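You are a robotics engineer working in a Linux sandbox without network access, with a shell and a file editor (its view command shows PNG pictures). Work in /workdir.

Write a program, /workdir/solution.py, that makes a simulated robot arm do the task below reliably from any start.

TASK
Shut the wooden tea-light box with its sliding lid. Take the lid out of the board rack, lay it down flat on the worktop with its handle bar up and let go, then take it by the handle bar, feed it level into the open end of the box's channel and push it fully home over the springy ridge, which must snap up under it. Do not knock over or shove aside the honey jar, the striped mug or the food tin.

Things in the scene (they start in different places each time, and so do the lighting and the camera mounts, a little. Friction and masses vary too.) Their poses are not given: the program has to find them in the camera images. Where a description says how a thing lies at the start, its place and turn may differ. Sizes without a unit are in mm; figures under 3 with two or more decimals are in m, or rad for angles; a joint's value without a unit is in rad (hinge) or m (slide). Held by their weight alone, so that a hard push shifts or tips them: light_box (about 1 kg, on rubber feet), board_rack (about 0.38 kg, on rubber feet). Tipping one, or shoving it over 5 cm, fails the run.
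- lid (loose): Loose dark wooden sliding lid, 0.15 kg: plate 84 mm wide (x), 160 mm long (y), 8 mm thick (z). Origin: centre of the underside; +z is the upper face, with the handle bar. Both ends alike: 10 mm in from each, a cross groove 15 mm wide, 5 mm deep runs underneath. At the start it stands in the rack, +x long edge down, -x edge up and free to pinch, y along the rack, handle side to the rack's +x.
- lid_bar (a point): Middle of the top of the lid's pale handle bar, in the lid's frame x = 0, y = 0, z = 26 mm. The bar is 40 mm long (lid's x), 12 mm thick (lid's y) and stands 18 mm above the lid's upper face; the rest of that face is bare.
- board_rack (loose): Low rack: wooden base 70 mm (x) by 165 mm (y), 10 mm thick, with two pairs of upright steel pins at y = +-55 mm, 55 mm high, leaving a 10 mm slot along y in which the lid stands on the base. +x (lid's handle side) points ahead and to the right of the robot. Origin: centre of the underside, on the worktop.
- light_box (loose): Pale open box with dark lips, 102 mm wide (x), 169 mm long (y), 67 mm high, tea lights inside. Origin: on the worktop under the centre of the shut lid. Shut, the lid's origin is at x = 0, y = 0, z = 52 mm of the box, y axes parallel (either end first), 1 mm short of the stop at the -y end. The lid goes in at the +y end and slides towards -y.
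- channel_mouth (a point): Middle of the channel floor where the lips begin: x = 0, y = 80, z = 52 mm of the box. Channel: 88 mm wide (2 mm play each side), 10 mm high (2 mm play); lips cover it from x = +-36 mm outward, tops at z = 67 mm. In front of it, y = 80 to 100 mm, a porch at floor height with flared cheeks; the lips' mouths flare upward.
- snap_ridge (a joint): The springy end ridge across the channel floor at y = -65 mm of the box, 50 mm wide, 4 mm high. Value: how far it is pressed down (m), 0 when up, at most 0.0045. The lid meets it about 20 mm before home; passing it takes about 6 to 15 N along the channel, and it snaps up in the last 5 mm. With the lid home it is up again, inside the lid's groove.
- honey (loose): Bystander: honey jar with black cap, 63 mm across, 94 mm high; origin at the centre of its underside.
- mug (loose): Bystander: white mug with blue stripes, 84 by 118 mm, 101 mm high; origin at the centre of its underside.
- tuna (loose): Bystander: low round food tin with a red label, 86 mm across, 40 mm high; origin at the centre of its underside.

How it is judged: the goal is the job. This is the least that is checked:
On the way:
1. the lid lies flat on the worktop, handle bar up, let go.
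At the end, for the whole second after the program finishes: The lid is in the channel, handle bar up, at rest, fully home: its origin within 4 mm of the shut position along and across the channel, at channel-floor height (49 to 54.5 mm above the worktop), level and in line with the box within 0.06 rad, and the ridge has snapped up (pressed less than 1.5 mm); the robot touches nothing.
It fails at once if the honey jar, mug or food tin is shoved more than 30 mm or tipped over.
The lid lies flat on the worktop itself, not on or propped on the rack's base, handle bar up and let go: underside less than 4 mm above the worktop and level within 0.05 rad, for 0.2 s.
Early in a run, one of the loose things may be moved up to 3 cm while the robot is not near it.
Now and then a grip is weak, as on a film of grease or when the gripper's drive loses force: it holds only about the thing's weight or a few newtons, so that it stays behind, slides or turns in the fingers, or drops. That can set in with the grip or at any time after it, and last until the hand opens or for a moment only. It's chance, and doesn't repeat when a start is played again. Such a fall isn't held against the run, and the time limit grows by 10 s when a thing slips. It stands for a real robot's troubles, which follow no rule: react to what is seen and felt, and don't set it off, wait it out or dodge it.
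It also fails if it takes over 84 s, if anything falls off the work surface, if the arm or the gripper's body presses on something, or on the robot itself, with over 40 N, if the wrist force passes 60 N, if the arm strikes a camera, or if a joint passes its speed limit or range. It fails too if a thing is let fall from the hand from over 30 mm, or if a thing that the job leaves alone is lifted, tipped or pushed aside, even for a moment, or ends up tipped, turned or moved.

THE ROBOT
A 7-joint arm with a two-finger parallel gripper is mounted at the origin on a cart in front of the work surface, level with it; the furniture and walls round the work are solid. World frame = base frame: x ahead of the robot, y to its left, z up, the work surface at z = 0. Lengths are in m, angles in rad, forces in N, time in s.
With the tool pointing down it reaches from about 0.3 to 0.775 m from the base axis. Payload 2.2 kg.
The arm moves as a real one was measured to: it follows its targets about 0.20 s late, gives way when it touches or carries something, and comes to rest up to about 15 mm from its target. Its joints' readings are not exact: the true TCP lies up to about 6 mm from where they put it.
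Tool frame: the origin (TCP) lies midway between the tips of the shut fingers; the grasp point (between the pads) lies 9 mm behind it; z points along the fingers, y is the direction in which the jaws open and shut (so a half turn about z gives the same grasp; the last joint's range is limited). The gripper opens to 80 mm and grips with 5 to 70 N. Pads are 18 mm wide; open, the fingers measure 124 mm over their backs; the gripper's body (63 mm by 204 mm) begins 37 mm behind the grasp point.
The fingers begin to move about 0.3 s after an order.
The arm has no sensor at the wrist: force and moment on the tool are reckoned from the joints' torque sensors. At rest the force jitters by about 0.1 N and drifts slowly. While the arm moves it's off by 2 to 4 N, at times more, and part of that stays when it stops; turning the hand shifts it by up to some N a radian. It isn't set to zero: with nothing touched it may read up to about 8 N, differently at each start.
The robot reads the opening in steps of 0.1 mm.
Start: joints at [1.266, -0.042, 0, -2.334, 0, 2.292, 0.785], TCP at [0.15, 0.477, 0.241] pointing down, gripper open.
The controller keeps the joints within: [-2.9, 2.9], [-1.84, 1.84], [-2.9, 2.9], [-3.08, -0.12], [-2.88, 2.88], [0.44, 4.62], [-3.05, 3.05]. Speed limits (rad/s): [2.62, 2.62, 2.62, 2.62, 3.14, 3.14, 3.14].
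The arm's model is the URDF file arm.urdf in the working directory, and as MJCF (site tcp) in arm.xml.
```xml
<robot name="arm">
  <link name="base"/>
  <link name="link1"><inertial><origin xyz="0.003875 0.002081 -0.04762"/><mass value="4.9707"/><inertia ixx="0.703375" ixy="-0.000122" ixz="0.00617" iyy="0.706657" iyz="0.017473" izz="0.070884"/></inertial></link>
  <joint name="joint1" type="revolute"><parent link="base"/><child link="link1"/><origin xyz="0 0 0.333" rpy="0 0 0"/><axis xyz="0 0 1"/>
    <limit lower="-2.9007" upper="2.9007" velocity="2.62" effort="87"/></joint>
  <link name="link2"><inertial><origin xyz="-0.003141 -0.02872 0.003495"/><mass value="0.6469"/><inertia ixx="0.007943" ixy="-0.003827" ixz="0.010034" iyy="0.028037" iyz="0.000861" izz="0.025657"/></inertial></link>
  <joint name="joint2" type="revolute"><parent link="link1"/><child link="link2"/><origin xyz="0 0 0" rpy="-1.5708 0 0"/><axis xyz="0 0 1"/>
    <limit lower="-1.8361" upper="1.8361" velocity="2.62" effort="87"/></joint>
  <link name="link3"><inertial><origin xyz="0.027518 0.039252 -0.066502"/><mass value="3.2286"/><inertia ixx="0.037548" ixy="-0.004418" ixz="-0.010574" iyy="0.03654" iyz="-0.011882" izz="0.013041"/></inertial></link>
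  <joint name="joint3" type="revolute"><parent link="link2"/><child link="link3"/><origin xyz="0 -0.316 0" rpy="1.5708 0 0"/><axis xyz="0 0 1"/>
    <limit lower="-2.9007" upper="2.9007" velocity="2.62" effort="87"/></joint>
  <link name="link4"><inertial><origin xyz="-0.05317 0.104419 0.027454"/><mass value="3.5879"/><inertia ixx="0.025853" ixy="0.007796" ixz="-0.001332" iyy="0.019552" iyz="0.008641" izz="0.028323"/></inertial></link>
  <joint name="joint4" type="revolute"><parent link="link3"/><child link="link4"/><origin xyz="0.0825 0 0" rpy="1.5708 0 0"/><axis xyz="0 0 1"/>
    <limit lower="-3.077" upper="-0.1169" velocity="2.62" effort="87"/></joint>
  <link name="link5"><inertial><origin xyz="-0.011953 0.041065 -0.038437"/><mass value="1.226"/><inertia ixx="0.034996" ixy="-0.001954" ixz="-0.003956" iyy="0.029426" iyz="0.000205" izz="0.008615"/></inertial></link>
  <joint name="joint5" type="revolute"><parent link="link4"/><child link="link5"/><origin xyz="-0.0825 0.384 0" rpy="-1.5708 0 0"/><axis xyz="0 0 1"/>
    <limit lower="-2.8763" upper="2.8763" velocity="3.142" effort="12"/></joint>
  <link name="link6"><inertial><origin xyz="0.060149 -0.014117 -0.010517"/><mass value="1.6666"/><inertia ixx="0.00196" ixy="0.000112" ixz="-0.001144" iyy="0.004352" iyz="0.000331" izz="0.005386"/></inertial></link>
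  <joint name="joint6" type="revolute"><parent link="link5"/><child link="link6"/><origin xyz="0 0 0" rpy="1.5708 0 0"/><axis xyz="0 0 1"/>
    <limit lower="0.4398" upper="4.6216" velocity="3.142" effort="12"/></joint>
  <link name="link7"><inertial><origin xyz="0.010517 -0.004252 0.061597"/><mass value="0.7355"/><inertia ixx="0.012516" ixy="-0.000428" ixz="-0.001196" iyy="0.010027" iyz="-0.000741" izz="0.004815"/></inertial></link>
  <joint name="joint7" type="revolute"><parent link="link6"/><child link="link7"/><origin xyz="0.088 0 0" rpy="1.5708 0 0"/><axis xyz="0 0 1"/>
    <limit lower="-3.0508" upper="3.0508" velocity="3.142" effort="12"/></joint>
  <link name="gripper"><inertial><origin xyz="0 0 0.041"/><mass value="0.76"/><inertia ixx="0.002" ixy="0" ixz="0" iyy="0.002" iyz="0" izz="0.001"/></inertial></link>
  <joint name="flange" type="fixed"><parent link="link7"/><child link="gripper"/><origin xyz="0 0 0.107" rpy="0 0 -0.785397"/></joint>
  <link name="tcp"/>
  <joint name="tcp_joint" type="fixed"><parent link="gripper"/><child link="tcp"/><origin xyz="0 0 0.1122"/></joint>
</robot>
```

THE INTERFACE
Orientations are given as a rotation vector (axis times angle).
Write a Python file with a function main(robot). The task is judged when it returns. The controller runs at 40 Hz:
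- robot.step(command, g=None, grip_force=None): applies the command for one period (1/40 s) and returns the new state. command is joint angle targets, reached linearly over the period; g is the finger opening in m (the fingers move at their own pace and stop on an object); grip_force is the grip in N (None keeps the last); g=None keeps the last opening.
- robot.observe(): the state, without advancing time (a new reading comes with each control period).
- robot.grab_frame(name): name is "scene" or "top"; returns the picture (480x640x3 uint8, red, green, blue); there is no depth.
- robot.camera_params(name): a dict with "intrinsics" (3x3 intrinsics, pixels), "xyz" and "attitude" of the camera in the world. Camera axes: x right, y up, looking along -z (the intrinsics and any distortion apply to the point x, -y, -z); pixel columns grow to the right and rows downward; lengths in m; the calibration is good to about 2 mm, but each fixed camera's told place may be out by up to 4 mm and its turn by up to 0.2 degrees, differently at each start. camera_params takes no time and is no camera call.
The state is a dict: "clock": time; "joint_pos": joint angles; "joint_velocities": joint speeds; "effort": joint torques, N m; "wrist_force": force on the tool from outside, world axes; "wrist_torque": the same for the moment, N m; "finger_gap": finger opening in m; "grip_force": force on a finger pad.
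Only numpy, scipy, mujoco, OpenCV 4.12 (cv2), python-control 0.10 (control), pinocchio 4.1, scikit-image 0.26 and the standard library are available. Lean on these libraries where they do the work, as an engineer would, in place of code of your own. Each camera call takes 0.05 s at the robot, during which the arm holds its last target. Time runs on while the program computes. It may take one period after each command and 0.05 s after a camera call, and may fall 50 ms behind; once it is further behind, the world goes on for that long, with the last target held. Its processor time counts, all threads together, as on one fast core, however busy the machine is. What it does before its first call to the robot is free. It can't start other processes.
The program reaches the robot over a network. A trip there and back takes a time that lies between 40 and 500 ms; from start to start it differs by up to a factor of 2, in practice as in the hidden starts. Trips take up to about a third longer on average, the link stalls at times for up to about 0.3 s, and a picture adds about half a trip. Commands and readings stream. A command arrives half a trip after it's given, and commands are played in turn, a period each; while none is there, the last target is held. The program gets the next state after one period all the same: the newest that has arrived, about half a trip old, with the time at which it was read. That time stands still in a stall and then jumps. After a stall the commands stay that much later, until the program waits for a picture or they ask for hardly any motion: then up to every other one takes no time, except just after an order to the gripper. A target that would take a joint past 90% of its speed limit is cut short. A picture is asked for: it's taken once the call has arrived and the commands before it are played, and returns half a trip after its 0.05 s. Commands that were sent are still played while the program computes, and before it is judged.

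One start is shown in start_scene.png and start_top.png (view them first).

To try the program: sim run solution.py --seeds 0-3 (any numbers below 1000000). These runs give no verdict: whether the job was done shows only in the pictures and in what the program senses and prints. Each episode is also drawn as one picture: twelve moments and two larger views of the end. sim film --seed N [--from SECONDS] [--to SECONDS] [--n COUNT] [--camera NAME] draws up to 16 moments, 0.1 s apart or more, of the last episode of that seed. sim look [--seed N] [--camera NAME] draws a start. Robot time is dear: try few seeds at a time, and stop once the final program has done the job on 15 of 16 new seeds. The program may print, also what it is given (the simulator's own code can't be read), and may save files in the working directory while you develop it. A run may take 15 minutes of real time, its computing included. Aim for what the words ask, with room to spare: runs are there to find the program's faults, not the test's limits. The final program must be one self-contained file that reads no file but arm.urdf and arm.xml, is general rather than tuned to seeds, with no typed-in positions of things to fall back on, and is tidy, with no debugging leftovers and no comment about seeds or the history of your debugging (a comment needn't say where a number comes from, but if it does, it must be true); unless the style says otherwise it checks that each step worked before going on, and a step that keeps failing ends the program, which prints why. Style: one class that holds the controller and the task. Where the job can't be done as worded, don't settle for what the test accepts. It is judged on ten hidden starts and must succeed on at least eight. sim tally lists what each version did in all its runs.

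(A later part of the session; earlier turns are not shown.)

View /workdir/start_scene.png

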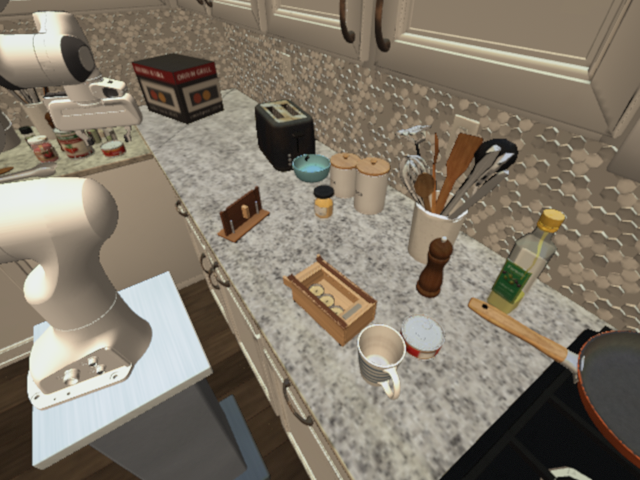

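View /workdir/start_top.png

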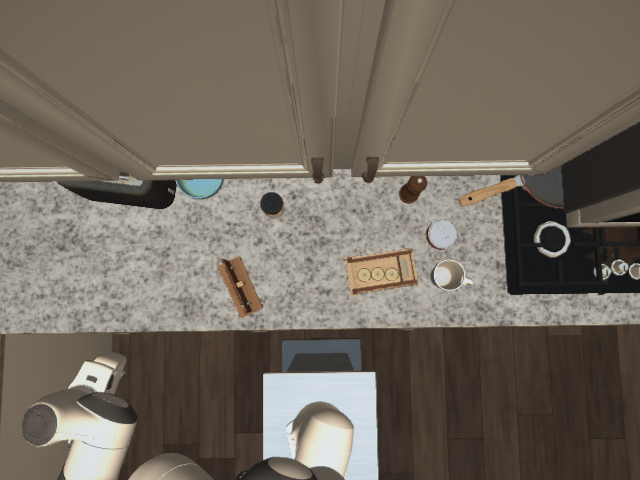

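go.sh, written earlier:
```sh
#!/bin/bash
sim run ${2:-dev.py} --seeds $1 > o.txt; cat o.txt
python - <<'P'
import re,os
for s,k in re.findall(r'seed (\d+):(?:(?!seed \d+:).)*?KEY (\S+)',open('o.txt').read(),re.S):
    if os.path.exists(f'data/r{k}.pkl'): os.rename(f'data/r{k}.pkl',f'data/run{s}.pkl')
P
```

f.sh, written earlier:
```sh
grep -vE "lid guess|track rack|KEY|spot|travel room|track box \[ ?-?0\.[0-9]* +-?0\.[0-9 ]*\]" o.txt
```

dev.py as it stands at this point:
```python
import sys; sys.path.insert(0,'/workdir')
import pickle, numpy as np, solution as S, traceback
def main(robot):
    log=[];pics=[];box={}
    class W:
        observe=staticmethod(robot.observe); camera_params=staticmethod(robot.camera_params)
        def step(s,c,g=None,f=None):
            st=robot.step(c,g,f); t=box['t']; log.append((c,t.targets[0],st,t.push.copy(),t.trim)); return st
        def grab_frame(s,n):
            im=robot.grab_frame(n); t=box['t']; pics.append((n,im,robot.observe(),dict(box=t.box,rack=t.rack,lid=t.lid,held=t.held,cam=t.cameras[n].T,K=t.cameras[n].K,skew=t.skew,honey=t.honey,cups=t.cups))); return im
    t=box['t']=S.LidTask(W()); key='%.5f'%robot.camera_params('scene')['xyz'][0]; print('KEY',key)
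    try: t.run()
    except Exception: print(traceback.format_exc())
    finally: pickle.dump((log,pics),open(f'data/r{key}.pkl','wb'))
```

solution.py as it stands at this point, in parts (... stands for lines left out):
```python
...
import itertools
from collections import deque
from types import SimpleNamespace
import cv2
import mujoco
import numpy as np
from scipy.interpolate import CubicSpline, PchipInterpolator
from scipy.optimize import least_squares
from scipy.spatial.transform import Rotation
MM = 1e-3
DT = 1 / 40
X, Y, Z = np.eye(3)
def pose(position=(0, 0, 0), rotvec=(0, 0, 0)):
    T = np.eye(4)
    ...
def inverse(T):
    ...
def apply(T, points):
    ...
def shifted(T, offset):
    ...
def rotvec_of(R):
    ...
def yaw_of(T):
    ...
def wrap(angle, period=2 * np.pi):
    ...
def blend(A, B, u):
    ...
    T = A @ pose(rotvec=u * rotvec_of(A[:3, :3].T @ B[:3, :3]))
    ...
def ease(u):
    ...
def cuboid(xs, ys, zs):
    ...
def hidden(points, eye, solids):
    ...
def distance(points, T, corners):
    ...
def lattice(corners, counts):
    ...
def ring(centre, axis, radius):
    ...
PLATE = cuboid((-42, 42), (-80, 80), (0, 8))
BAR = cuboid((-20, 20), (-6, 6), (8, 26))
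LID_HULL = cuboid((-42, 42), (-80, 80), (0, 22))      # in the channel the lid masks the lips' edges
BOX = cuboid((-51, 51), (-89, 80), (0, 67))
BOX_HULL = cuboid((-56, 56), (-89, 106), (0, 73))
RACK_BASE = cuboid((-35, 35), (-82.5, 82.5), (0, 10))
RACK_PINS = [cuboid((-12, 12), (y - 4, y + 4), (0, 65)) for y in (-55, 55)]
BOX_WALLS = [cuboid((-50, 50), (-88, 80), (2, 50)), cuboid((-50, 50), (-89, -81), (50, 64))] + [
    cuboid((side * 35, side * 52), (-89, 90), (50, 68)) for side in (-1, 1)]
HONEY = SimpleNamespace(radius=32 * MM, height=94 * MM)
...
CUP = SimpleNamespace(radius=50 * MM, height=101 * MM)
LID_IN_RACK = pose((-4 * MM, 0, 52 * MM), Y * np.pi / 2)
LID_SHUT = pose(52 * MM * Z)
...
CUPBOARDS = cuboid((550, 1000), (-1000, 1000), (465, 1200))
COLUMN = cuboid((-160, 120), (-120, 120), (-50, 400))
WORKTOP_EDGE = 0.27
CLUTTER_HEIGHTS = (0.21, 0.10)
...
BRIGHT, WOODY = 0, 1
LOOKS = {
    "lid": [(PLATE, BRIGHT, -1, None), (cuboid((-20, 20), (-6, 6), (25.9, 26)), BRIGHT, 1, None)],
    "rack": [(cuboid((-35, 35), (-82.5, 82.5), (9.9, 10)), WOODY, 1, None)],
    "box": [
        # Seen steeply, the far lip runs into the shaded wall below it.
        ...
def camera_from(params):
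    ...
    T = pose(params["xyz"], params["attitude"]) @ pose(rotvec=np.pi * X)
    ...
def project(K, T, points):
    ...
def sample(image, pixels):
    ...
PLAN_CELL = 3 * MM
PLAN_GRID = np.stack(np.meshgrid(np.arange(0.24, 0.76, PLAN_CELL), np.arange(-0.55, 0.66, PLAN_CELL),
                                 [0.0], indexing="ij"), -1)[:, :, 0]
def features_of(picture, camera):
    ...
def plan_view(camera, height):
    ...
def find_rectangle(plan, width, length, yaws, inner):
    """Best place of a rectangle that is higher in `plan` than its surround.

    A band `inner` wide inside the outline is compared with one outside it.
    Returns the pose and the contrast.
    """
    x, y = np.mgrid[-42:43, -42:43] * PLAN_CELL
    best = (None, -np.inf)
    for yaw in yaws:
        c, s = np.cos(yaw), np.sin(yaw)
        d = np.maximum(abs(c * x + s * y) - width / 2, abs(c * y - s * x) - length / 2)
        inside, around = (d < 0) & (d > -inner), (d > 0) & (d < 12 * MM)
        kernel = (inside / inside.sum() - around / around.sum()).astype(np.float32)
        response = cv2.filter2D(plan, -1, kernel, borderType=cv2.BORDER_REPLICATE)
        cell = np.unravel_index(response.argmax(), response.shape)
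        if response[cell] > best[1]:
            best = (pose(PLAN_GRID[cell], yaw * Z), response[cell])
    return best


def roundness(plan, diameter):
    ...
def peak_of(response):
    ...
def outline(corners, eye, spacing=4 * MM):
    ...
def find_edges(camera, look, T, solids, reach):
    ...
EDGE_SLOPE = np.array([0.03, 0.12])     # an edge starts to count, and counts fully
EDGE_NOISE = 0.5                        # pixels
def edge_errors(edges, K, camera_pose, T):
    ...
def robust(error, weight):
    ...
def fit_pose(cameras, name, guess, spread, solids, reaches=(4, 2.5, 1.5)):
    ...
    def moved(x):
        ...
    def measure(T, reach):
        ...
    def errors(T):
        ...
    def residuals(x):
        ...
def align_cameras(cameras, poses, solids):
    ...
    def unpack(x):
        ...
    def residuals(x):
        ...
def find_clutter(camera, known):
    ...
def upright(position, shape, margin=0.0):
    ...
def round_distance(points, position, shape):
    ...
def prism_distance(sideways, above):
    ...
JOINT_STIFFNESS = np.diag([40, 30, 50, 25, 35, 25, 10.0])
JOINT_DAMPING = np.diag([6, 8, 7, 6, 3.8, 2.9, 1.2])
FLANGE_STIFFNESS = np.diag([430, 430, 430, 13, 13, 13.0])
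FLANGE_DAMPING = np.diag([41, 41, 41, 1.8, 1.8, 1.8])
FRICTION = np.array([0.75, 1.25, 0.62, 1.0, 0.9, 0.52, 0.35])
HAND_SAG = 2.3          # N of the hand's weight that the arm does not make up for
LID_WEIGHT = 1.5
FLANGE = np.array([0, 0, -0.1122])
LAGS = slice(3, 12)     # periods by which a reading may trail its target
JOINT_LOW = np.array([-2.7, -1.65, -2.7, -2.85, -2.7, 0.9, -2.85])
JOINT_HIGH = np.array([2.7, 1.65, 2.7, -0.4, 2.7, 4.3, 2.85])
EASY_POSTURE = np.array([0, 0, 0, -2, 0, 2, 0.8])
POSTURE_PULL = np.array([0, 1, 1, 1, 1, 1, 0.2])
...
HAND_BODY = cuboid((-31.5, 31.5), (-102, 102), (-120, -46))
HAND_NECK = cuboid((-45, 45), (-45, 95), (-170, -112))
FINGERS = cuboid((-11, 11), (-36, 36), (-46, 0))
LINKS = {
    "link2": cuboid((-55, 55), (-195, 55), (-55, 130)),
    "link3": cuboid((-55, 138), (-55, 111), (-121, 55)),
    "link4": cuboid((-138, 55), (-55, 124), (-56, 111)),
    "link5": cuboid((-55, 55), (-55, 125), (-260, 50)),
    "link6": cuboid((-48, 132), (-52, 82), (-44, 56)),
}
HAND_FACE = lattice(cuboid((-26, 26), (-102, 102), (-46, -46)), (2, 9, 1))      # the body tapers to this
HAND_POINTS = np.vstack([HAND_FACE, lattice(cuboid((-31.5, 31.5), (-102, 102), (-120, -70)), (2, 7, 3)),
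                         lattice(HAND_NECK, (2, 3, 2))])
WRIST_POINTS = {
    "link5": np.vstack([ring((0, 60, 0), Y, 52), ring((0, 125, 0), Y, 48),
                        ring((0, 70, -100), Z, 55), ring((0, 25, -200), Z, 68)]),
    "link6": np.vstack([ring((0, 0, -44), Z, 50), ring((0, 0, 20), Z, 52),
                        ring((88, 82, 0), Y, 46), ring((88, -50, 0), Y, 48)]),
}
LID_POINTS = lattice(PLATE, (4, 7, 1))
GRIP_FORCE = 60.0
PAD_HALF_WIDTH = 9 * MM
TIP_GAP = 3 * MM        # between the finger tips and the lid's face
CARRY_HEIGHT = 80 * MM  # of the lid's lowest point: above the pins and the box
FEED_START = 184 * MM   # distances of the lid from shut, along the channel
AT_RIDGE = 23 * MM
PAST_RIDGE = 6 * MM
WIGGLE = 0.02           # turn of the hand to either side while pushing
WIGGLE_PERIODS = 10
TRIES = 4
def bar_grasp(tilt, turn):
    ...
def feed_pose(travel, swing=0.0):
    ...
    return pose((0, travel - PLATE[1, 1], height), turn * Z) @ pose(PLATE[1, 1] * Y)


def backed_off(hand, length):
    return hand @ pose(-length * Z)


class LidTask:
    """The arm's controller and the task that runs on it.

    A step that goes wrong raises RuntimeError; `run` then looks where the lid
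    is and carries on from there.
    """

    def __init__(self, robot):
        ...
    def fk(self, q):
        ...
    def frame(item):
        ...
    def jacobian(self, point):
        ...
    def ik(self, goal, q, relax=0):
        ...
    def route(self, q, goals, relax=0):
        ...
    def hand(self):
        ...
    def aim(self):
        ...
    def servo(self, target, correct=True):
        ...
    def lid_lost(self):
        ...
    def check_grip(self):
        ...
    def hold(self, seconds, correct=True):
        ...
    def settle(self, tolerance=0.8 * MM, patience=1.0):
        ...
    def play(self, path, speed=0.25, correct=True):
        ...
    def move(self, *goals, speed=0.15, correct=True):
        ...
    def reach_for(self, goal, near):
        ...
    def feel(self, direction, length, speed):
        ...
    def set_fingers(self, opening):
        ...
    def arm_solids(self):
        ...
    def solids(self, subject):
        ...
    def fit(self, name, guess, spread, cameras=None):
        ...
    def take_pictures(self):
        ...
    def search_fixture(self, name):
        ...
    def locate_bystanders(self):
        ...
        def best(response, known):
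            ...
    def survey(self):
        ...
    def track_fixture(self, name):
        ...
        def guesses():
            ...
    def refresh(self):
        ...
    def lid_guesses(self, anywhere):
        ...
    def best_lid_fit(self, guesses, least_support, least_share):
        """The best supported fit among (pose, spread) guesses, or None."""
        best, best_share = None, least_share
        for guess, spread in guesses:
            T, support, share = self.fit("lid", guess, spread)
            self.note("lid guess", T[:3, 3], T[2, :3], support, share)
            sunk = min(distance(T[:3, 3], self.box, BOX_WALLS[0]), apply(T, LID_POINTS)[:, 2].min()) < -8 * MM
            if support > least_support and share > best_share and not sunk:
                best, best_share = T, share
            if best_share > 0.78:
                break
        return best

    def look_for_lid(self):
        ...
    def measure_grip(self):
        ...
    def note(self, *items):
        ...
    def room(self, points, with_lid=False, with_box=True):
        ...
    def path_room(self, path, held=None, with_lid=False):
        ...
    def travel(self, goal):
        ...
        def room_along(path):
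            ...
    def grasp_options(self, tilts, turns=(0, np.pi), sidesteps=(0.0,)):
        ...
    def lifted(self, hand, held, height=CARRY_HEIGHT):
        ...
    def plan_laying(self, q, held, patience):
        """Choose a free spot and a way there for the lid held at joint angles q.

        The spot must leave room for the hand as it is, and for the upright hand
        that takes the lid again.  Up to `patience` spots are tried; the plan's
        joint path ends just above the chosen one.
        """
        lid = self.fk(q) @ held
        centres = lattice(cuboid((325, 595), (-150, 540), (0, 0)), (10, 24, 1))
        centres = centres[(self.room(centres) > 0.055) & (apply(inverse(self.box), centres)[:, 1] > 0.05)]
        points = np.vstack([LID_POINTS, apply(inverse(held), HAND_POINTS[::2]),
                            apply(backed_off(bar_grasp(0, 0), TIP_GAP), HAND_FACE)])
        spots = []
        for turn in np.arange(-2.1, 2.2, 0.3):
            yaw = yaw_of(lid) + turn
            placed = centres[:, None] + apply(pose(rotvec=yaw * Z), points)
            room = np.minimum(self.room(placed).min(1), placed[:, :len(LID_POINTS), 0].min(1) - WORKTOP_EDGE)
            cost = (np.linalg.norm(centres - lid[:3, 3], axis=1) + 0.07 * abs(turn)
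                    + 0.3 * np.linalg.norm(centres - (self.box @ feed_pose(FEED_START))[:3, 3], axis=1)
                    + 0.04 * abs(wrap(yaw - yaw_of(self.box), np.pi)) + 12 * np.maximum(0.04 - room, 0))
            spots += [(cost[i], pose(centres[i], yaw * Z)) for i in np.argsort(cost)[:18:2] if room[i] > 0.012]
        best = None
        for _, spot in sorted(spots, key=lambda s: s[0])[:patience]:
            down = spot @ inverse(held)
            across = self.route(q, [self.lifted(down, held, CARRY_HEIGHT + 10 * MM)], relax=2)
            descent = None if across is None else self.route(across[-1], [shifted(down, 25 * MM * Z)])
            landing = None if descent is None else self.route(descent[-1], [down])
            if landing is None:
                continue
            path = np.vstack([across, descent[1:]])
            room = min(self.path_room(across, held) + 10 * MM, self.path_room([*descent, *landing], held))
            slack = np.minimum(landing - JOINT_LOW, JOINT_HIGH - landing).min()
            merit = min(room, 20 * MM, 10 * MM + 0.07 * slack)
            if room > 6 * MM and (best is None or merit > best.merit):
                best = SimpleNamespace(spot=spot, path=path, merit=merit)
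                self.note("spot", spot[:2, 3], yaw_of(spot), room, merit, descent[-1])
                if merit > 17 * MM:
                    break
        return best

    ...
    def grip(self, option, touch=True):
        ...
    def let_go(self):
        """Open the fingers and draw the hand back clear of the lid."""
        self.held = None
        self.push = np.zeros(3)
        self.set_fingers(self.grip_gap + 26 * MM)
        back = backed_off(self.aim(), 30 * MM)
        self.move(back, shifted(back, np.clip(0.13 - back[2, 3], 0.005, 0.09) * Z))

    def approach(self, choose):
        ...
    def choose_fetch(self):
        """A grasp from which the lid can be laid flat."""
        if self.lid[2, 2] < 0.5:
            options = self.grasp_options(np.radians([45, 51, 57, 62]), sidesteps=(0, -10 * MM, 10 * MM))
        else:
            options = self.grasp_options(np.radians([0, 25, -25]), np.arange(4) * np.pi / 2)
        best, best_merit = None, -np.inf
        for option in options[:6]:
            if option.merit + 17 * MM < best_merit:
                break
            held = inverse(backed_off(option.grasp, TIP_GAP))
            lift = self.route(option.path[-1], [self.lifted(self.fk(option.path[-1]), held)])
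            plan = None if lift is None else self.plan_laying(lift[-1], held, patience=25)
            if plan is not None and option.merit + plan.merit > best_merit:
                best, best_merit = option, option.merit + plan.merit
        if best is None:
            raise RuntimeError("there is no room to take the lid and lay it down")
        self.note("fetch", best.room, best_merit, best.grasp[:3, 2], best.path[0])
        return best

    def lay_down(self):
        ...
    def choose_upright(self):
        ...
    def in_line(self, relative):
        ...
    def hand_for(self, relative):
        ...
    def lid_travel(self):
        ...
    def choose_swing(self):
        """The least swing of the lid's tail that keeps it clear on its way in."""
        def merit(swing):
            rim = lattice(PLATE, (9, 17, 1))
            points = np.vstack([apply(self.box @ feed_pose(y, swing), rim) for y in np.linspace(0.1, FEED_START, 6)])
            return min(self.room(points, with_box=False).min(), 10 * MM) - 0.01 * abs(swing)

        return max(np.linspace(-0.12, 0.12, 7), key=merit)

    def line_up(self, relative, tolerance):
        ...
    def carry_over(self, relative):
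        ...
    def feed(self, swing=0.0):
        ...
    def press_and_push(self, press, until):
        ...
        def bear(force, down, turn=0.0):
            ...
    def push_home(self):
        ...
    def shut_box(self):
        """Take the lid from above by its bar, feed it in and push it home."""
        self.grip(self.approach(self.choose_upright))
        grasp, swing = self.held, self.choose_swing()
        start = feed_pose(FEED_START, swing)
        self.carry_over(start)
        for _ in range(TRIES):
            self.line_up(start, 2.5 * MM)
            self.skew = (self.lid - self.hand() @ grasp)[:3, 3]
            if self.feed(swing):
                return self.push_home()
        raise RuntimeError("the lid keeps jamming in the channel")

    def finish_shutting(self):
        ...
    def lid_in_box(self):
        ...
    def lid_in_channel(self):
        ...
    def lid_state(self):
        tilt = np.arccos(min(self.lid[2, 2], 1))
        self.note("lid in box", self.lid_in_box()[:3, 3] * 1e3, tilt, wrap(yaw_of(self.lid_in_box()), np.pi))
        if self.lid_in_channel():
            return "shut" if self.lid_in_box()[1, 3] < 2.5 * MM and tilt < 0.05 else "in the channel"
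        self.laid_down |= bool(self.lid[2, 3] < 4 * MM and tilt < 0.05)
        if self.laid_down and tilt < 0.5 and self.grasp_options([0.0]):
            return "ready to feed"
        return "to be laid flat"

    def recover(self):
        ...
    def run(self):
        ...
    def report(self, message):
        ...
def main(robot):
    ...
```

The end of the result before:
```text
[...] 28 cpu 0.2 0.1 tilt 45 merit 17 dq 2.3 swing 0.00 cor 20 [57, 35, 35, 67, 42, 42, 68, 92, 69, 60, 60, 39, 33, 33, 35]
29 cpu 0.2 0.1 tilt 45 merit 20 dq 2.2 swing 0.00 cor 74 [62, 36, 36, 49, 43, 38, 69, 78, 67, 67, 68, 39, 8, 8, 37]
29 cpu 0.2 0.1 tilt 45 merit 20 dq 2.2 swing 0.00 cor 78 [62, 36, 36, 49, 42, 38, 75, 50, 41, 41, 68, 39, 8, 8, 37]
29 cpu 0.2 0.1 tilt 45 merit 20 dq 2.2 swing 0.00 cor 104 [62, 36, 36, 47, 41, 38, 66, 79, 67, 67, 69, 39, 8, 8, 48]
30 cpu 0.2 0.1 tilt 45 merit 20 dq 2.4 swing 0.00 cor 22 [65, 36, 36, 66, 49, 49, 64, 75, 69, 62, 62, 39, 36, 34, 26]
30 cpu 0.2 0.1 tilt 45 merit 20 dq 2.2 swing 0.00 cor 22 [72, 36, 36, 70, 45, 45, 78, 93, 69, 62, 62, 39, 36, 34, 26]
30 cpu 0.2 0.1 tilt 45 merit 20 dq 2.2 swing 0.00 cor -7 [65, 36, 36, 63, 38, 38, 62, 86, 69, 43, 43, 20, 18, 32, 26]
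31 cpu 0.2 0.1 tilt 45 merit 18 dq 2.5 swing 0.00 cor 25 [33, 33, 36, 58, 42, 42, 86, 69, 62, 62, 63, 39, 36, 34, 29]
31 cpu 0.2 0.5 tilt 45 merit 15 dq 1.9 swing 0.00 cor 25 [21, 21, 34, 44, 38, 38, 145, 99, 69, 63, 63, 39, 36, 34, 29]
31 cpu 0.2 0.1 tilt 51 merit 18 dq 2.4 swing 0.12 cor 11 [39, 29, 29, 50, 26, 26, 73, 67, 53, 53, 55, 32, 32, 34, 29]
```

```bash
cd /workdir; python - <<'E'
exec(open('ed.py').read())
rep('''class LidTask:''','''def retreat(hand):
    """The poses by which the open hand leaves the lid."""
    back = backed_off(hand, 15 * MM)
    return [back, shifted(back, np.clip(0.13 - back[2, 3], 0.015, 0.1) * Z)]


class LidTask:''')
rep('''        back = backed_off(self.aim(), 30 * MM)
        self.move(back, shifted(back, np.clip(0.13 - back[2, 3], 0.005, 0.09) * Z))
''','''        self.move(*retreat(self.aim()))
''')
rep("self.route(descent[-1], [down])","self.route(descent[-1], [down, *retreat(down)])")
rep("        best = None\n        for _, spot in sorted(spots, key=lambda s: s[0])[:patience]:\n","        best = None\n        for count, (_, spot) in enumerate(sorted(spots, key=lambda s: s[0])[:patience]):\n            if count >= 12 and best is not None and best.merit > 12 * MM:\n                break\n")
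rep("merit = min(room, 20 * MM, 10 * MM + 0.07 * slack)","merit = min(room, 20 * MM, 10 * MM + 0.07 * slack) - 2.5 * MM * abs(np.diff(path, axis=0)).max(1).sum()")
rep('''                if merit > 17 * MM:
                    break
        return best''','''        return best''')
rep("if option.merit + 17 * MM < best_merit:","if option.merit + 14 * MM < best_merit:")
rep("[45, 51, 57, 62]","[45, 51, 57, 62, 67]")
rep('''        def merit(swing):
            rim = lattice(PLATE, (9, 17, 1))
            points = np.vstack([apply(self.box @ feed_pose(y, swing), rim) for y in np.linspace(0.1, FEED_START, 6)])
            return min(self.room(points, with_box=False).min(), 10 * MM) - 0.01 * abs(swing)

        return max(np.linspace(-0.12, 0.12, 7), key=merit)
''','''        def room(swing):
            plate = lattice(PLATE, (9, 17, 1))
            points = np.vstack([apply(self.box @ feed_pose(y, swing), plate) for y in np.linspace(0.1, FEED_START, 6)])
            return self.room(points, with_box=False).min()

        swing = max(np.linspace(-0.16, 0.16, 9), key=lambda s: min(room(s), 10 * MM) - 0.01 * abs(s))
        if room(swing) < -4 * MM:
            raise RuntimeError("something stands in the lid's way into the channel")
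        return swing
''')
rep('''        self.grip(self.approach(self.choose_upright))
        grasp, swing = self.held, self.choose_swing()
        start = feed_pose(FEED_START, swing)
''','''        swing = self.choose_swing()
        self.grip(self.approach(self.choose_upright))
        grasp, start = self.held, feed_pose(FEED_START, swing)
''')
save()
E
OMP_NUM_THREADS=1 OPENBLAS_NUM_THREADS=1 python t4.py > t4.txt; grep -E "FAIL|tilt 6|merit ([0-9]|1[01]) " t4.txt; awk '/cpu/{a+=$3;b+=$4;c+=$10;n++}END{print a/n,b/n,c/n}' t4.txt; ./go.sh 3-6 >/dev/null; sh f.sh
```

```text
2 FAIL there is no room to take the lid and lay it down []
5 cpu 0.6 0.2 tilt 62 merit 15 dq 2.0 swing 0.00 cor 37 [32, 28, 28, 54, 29, 29, 136, 79, 69, 69, 69, 39, 36, 36, 38]
18 FAIL something stands in the lid's way into the channel [49, 35, 35, 50, 42, 42, 43, 61, 49]
19 cpu 0.4 0.2 tilt 62 merit 15 dq 2.0 swing 0.00 cor 12 [34, 22, 25, 53, 28, 28, 105, 61, 61, 56, 56, 33, 33, 36, 28]
19 cpu 0.5 0.2 tilt 62 merit 15 dq 1.9 swing 0.00 cor 14 [34, 22, 25, 51, 34, 34, 99, 61, 61, 56, 56, 34, 34, 36, 25]
25 FAIL there is no room to take the lid and lay it down []
30 FAIL something stands in the lid's way into the channel [65, 36, 36, 57, 38, 38, 34, 70, 69]
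0.393478 0.166304 2.09457
seed 3: ran (48.27 s, 1.74 s of it while the program computed)
  peaks (forces smoothed over 0.04 s; joint_speed as a share of its limit): {'wrist_N': 32.9, 'joint_speed': 0.47}
  printed:
    0.3 lid in box [ 14.94  665.374  51.694] 1.569 -0.898
      0.3 s: the lid is to be laid flat
    0.3 fetch 0.031 0.036 [ 0.707  0.    -0.707] [ 0.249  0.56   0.236 -1.842  0.737  2.057  1.674]
    3.4 fetch 0.03 0.037 [ 0.707  0.    -0.707] [ 0.248  0.562  0.237 -1.838  0.736  2.056  1.675]
    7.8 touch depth -4.69
    9.8 grip 11.616 60.1
    11.6 in hand [ 0.569 -0.303 -2.012] [ 0.055 -0.254  0.027]
    16.4 in hand [3.72  0.281 5.342] [ 0.216 -1.387 -0.68 ]
    17.8 set down [5.35248e+02 2.40077e+02 4.36000e-01] [0.001 0.001 1.   ]
    20.4 lid in box [8.71460e+01 5.02422e+02 2.92000e-01] 0.011 -0.309
     20.4 s: the lid is ready to feed
    24.8 touch depth -2.219
    26.4 grip 11.616 59.949
    30.2 in hand [-0.098  3.584 -2.804] [ 0.487  0.25  -0.443]
    30.2 line up 4.889 [1.06000e-01 1.88562e+02 8.21220e+01] [ 0.472  0.286 -0.445]
    32.0 in hand [-0.535 -1.401  1.555] [ 0.155 -0.344 -0.074]
    32.0 line up 1.417 [ -1.072 182.717  55.487] [ 0.144 -0.31  -0.056]
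    40.2 pushed 4.774 10.773 [-1.827  4.774 52.554]
    41.1 travel -3.813
    46.8 lid in box [-0.403 -1.565 51.457] 0.005 -0.005
     46.8 s: the box is shut
seed 4: ran (48.25 s, 1.46 s of it while the program computed)
  peaks (forces smoothed over 0.04 s; joint_speed as a share of its limit): {'wrist_N': 32.71, 'joint_speed': 0.53}
  printed:
    0.3 lid in box [-55.399 503.394  53.149] 1.57 -0.644
      0.3 s: the lid is to be laid flat
    0.3 fetch 0.02 0.033 [ 0.707  0.    -0.707] [ 0.086  0.525  0.194 -1.868  0.61   1.892  1.516]
    7.5 touch depth -5.635
    9.6 grip 11.616 59.957
    11.4 in hand [ 0.626 -1.665 -2.84 ] [-0.042 -0.153  0.068]
    17.0 in hand [-1.784 -4.996  6.272] [-0.479 -0.461 -0.743]
    18.5 set down [536.325  30.239   2.664] [0.008 0.007 1.   ]
    21.2 lid in box [ 39.025 259.687  -0.818] 0.019 -0.071
     21.2 s: the lid is ready to feed
    25.4 touch depth -2.547
    27.2 grip 11.616 59.875
    29.7 in hand [ 0.192  1.185 -3.09 ] [ 0.273  0.569 -0.422]
    29.7 line up 4.626 [ -0.324 185.024  81.211] [ 0.275  0.62  -0.354]
    31.5 in hand [-0.57  -0.652  0.587] [ 0.149 -0.35  -0.134]
    31.5 line up 1.146 [ -0.302 183.459  55.07 ] [ 0.202 -0.4   -0.259]
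    40.2 pushed 4.241 12.95 [-0.281  4.241 51.586]
    41.3 travel -4.438
    46.8 lid in box [-1.146 -2.28  50.929] 0.006 -0.002
     46.8 s: the box is shut
seed 5: ran (49.43 s, 1.95 s of it while the program computed)
  peaks (forces smoothed over 0.04 s; joint_speed as a share of its limit): {'wrist_N': 31.52, 'joint_speed': 0.44}
  printed:
    0.3 lid in box [-42.959 298.649  53.557] 1.581 -0.989
      0.3 s: the lid is to be laid flat
    0.3 fetch 0.02 0.032 [ 0.777  0.    -0.629] [ 0.067  0.312  0.206 -2.19   0.758  2.162 -1.552]
    8.4 touch depth -3.852
    10.4 grip 11.616 60.15
    12.2 in hand [ 1.729 -3.332 -2.842] [ 0.029 -0.513  0.101]
    16.8 in hand [-0.811 -6.407  4.473] [-1.104 -1.326 -0.654]
    18.0 set down [444.897 449.906   2.506] [0.001 0.    1.   ]
    20.4 lid in box [-65.467 486.097   2.469] 0.011 -0.703
     20.4 s: the lid is ready to feed
    24.5 touch depth -0.752
    26.6 grip 11.616 59.936
    30.4 in hand [-5.559 -1.141 -1.666] [ 0.567  0.697 -0.6  ]
    30.4 line up 6.62 [ -5.625 183.154  83.403] [ 0.531  0.737 -0.641]
    32.1 in hand [ 0.005 -0.145 -0.055] [ 0.244 -0.526 -0.227]
    32.1 line up 0.86 [-1.37000e-01  1.83913e+02  5.44720e+01] [ 0.318 -0.527 -0.209]
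    40.5 pushed 5.259 11.71 [-0.68   5.259 51.768]
    41.4 travel -3.966
    47.9 lid in box [-0.771 -1.89  51.47 ] 0.011 -0.006
     47.9 s: the box is shut
seed 6: ran (47.87 s, 1.38 s of it while the program computed)
  peaks (forces smoothed over 0.04 s; joint_speed as a share of its limit): {'wrist_N': 31.75, 'joint_speed': 0.5}
  printed:
    0.3 lid in box [-59.07  592.443  53.718] 1.57 -1.032
      0.3 s: the lid is to be laid flat
    0.3 fetch 0.035 0.036 [ 0.707  0.    -0.707] [ 0.316  0.43   0.205 -2.051  0.948  2.226  1.681]
    6.6 touch depth -2.28
    8.7 grip 11.616 59.896
    10.5 in hand [-0.488 -1.447 -3.546] [0.034 0.476 0.039]
    15.4 in hand [ 1.504 -1.098  6.378] [ 0.399 -1.73  -0.671]
    16.9 set down [5.35396e+02 2.39940e+02 4.98000e-01] [ 0.002 -0.001  1.   ]
    19.6 lid in box [ 49.806 427.462   0.711] 0.005 -0.131
     19.6 s: the lid is ready to feed
    24.6 touch depth -1.395
    26.3 grip 11.616 59.944
    29.6 in hand [ 0.398  2.864 -3.002] [ 0.369  0.204 -0.446]
    29.6 line up 4.36 [  0.438 188.032  81.637] [ 0.352  0.288 -0.439]
    31.4 in hand [ 0.282  0.523 -0.17 ] [ 0.355 -0.051 -0.164]
    31.4 line up 0.825 [  0.572 184.63   54.615] [ 0.338 -0.121 -0.152]
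    39.5 pushed 4.626 10.753 [-1.609  4.626 50.513]
    40.5 track box [ 0.101 -1.112] 66.0 1.0
    40.5 travel -2.646
    46.4 lid in box [-1.567 -1.908 51.055] 0.009 0.004
     46.4 s: the box is shut
seed 3 drawn, picture: /workdir/pics/film_48_3.png
seed 4 drawn, picture: /workdir/pics/film_48_4.png
seed 5 drawn, picture: /workdir/pics/film_48_5.png
seed 6 drawn, picture: /workdir/pics/film_48_6.png
4 run
```

```bash
cd /workdir; python - <<'E'
exec(open('ed.py').read())
rep('''        self.laid_down |= bool(self.lid[2, 3] < 4 * MM and tilt < 0.05)
''','''        footprint = apply(self.lid, lattice(PLATE, (9, 17, 1))) * [1, 1, 0] + 5 * MM * Z
        if self.lid[2, 3] < 8 * MM and tilt < 0.05 and distance(footprint, self.rack, RACK_BASE).min() > 0:
            self.laid_down = True
''')
save()
d=open('dev.py').read()
d=d.replace("            st=robot.step(c,g,f); t=box['t']","""            t=box['t']
            if t.held is not None and not box.get('h'): box['n']=box.get('n',0)+1; box['t0']=t.state['clock']
            box['h']=t.held is not None
            if box.get('n')==plan[0] and plan[1]<t.state['clock']-box['t0']+.3<plan[1]+plan[2]: g=.018
            st=robot.step(c,g,f)""").replace("    log=[];","""    keys={'%.5f'%pickle.load(open(f'data/s{i}.pkl','rb'))['scene_p']['xyz'][0]:i for i in range(32)}
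    plan=eval(open('plan.txt').read())[keys['%.5f'%robot.camera_params('scene')['xyz'][0]]]; print('DROP',plan)
    log=[];""")
open('drop.py','w').write(d)
E
echo "{9:(1,.6,.45),10:(1,2.2,.45),11:(1,4.3,.45),12:(2,1.8,.45)}" > plan.txt; ./go.sh 9-12 drop.py >/dev/null; sh f.sh
```

```text
seed 9: ran (61.48 s, 2.52 s of it while the program computed)
  peaks (forces smoothed over 0.04 s; joint_speed as a share of its limit): {'wrist_N': 33.32, 'joint_speed': 0.48}
  printed:
    DROP (1, 0.6, 0.45)
    0.3 lid in box [-88.784 398.436  54.289] 1.577 -1.204
      0.3 s: the lid is to be laid flat
    0.3 fetch 0.036 0.037 [ 0.707  0.    -0.707] [ 0.231  0.222  0.084 -2.346  0.984  2.158  1.494]
    3.4 fetch 0.034 0.035 [ 0.707  0.    -0.707] [ 0.184  0.228  0.138 -2.344  0.977  2.173 -1.644]
    11.5 touch depth -4.069
    13.4 grip 11.616 60.0
     14.7 s: the lid slipped out of the fingers
    16.5 lid in box [-91.898 398.692  53.063] 1.575 -1.208
     16.5 s: the lid is to be laid flat
    16.5 fetch 0.034 0.037 [ 0.707  0.    -0.707] [ 0.192  0.216  0.128 -2.36   0.985  2.174 -1.649]
    20.7 touch depth -4.258
    22.7 grip 11.616 59.999
    24.5 in hand [ 3.115 -4.488  1.246] [ 0.024 -2.624  0.226]
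    28.8 in hand [ 4.791 -2.834  1.123] [-0.655 -3.816 -0.899]
    30.0 set down [475.348  89.185   1.223] [ 0.001 -0.002  1.   ]
    32.6 lid in box [-23.773 196.038   1.687] 0.002 -1.514
     32.6 s: the lid is ready to feed
    37.2 touch depth -2.36
    39.2 grip 11.616 59.945
    43.1 in hand [ 7.581 -0.532 -0.912] [-0.181 -0.724 -0.437]
    43.1 line up 8.125 [ -7.666 184.529  84.106] [-0.167 -0.712 -0.307]
    45.3 in hand [0.193 0.342 0.471] [-0.089 -0.262 -0.214]
    45.3 line up 1.569 [1.80000e-02 1.83624e+02 5.57900e+01] [-0.062 -0.264 -0.245]
    53.8 pushed 5.775 12.66 [-0.391  5.775 53.35 ]
    54.8 track box [ 0.002 -1.041] 70.0 0.886
    54.8 travel -4.458
    60.0 lid in box [-0.58  -1.984 51.583] 0.008 0.001
     60.0 s: the box is shut
seed 10: ran (59.16 s, 2.29 s of it while the program computed)
  peaks (forces smoothed over 0.04 s; joint_speed as a share of its limit): {'wrist_N': 32.53, 'joint_speed': 0.52}
  printed:
    DROP (1, 2.2, 0.45)
    0.3 lid in box [-84.008 414.387  53.892] 1.575 -1.151
      0.3 s: the lid is to be laid flat
    0.3 fetch 0.03 0.036 [ 0.707  0.    -0.707] [ 0.13   0.259  0.108 -2.296  1.011  2.192  1.536]
    6.7 touch depth -4.866
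    8.7 grip 11.616 59.683
    10.5 in hand [ 1.216  0.95  -2.315] [-0.263 -0.17   0.06 ]
     11.8 s: the lid slipped out of the fingers
    14.0 lid in box [-87.726 414.165  52.517] 1.596 -1.15
     14.0 s: the lid is to be laid flat
    14.0 fetch 0.03 0.036 [ 0.707  0.    -0.707] [ 0.123  0.263  0.11  -2.304  1.032  2.18   1.51 ]
    19.2 touch depth -4.139
    21.2 grip 11.616 59.501
    23.0 in hand [ 1.791  1.151 -2.791] [-0.341 -0.549  0.093]
    28.0 in hand [ 0.685 -5.762  5.156] [-0.578  1.142 -0.646]
    29.3 set down [505.696  89.95    4.089] [0.004 0.003 1.   ]
    32.1 lid in box [ -1.734 254.939   0.582] 0.006 0.035
     32.1 s: the lid is ready to feed
    37.0 touch depth -1.089
    38.7 grip 11.616 59.775
    41.0 in hand [ 0.607  3.603 -3.347] [ 0.235  0.139 -0.192]
    41.0 line up 4.591 [  1.063 187.847  80.713] [ 0.18   0.071 -0.082]
    43.0 in hand [-0.679 -1.444  1.223] [ 0.067  0.241 -0.151]
    43.0 line up 1.612 [ -0.893 182.437  55.37 ] [ 0.075  0.244 -0.198]
    51.2 pushed 5.261 11.869 [-0.227  5.261 52.081]
    52.2 travel -3.95
    57.7 lid in box [-0.887 -1.709 51.169] 0.012 0.001
     57.7 s: the box is shut
seed 11: ran (45.25 s, 1.64 s of it while the program computed)
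  peaks (forces smoothed over 0.04 s; joint_speed as a share of its limit): {'wrist_N': 30.97, 'joint_speed': 0.47}
  printed:
    DROP (1, 4.3, 0.45)
    0.3 lid in box [-130.83   426.206   52.716] 1.578 -0.612
      0.3 s: the lid is to be laid flat
    0.3 fetch 0.035 0.036 [ 0.707  0.    -0.707] [ 0.334  0.428  0.185 -2.04   0.784  2.046  1.556]
    6.2 touch depth -7.529
    8.2 grip 11.616 60.029
    9.9 in hand [ 2.218 -5.313 -4.729] [ 0.21  -1.04  -0.069]
     13.4 s: the lid slipped out of the fingers
    19.1 lid in box [-1.81250e+01  3.21011e+02  1.41000e-01] 0.01 -0.108
     19.1 s: the lid is ready to feed
    23.5 touch depth -2.267
    25.2 grip 11.616 59.914
    27.8 in hand [ 0.736  0.799 -2.825] [-0.145  0.331 -0.234]
    27.8 line up 3.808 [ -0.479 183.922  81.615] [-0.14   0.311 -0.122]
    29.6 in hand [0.194 1.081 0.799] [ 0.086 -0.313 -0.193]
    29.6 line up 1.156 [8.00000e-03 1.83117e+02 5.54110e+01] [ 0.071 -0.198 -0.197]
    37.8 pushed 5.124 12.169 [ 0.092  5.124 52.041]
    38.7 travel -3.995
    43.8 lid in box [-0.237 -1.699 51.585] 0.001 0.001
     43.8 s: the box is shut
seed 12: ran (65.5 s, 2.28 s of it while the program computed)
  peaks (forces smoothed over 0.04 s; joint_speed as a share of its limit): {'wrist_N': 33.43, 'joint_speed': 0.45}
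  printed:
    DROP (2, 1.8, 0.45)
    0.3 lid in box [-108.714  497.41    53.547] 1.578 -0.78
      0.3 s: the lid is to be laid flat
    0.3 fetch 0.035 0.036 [ 0.707  0.    -0.707] [ 0.238  0.292  0.19  -2.248  0.858  2.103 -1.642]
    8.4 touch depth -1.518
    10.5 grip 11.616 60.005
    12.4 in hand [-0.454 -0.139 -0.698] [-0.017 -0.657  0.099]
    16.8 in hand [ 1.716 -5.629  2.123] [-0.931 -1.008 -0.933]
    18.2 set down [534.943 240.211   1.504] [0.001 0.001 1.   ]
    20.6 lid in box [ 60.679 420.51    1.269] 0.002 -0.791
     20.6 s: the lid is ready to feed
    24.9 touch depth -1.6
    26.9 grip 11.616 59.979
     29.6 s: the lid slipped out of the fingers
    36.7 lid in box [  5.784 227.107   0.389] 0.009 -0.141
     36.7 s: the lid is ready to feed
    42.3 touch depth -1.359
    44.5 grip 11.616 59.931
    46.7 in hand [ 0.567  0.394 -2.065] [-0.378 -0.111 -0.477]
    46.7 line up 3.26 [ -0.554 184.431  82.332] [-0.371 -0.101 -0.592]
    49.0 in hand [-0.524 -1.61  -1.955] [-0.035 -0.295 -0.272]
    49.0 line up 2.138 [  1.044 185.473  52.597] [-0.044 -0.239 -0.325]
    57.5 pushed 4.609 11.188 [-0.967  4.609 50.336]
    58.6 travel -2.933
    64.0 lid in box [-0.898 -1.87  51.277] 0.007 -0.002
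     64.0 s: the box is shut
seed 9 drawn, picture: /workdir/pics/film_52_9.png
seed 10 drawn, picture: /workdir/pics/film_52_10.png
seed 11 drawn, picture: /workdir/pics/film_52_11.png
seed 12 drawn, picture: /workdir/pics/film_52_12.png
4 run
```

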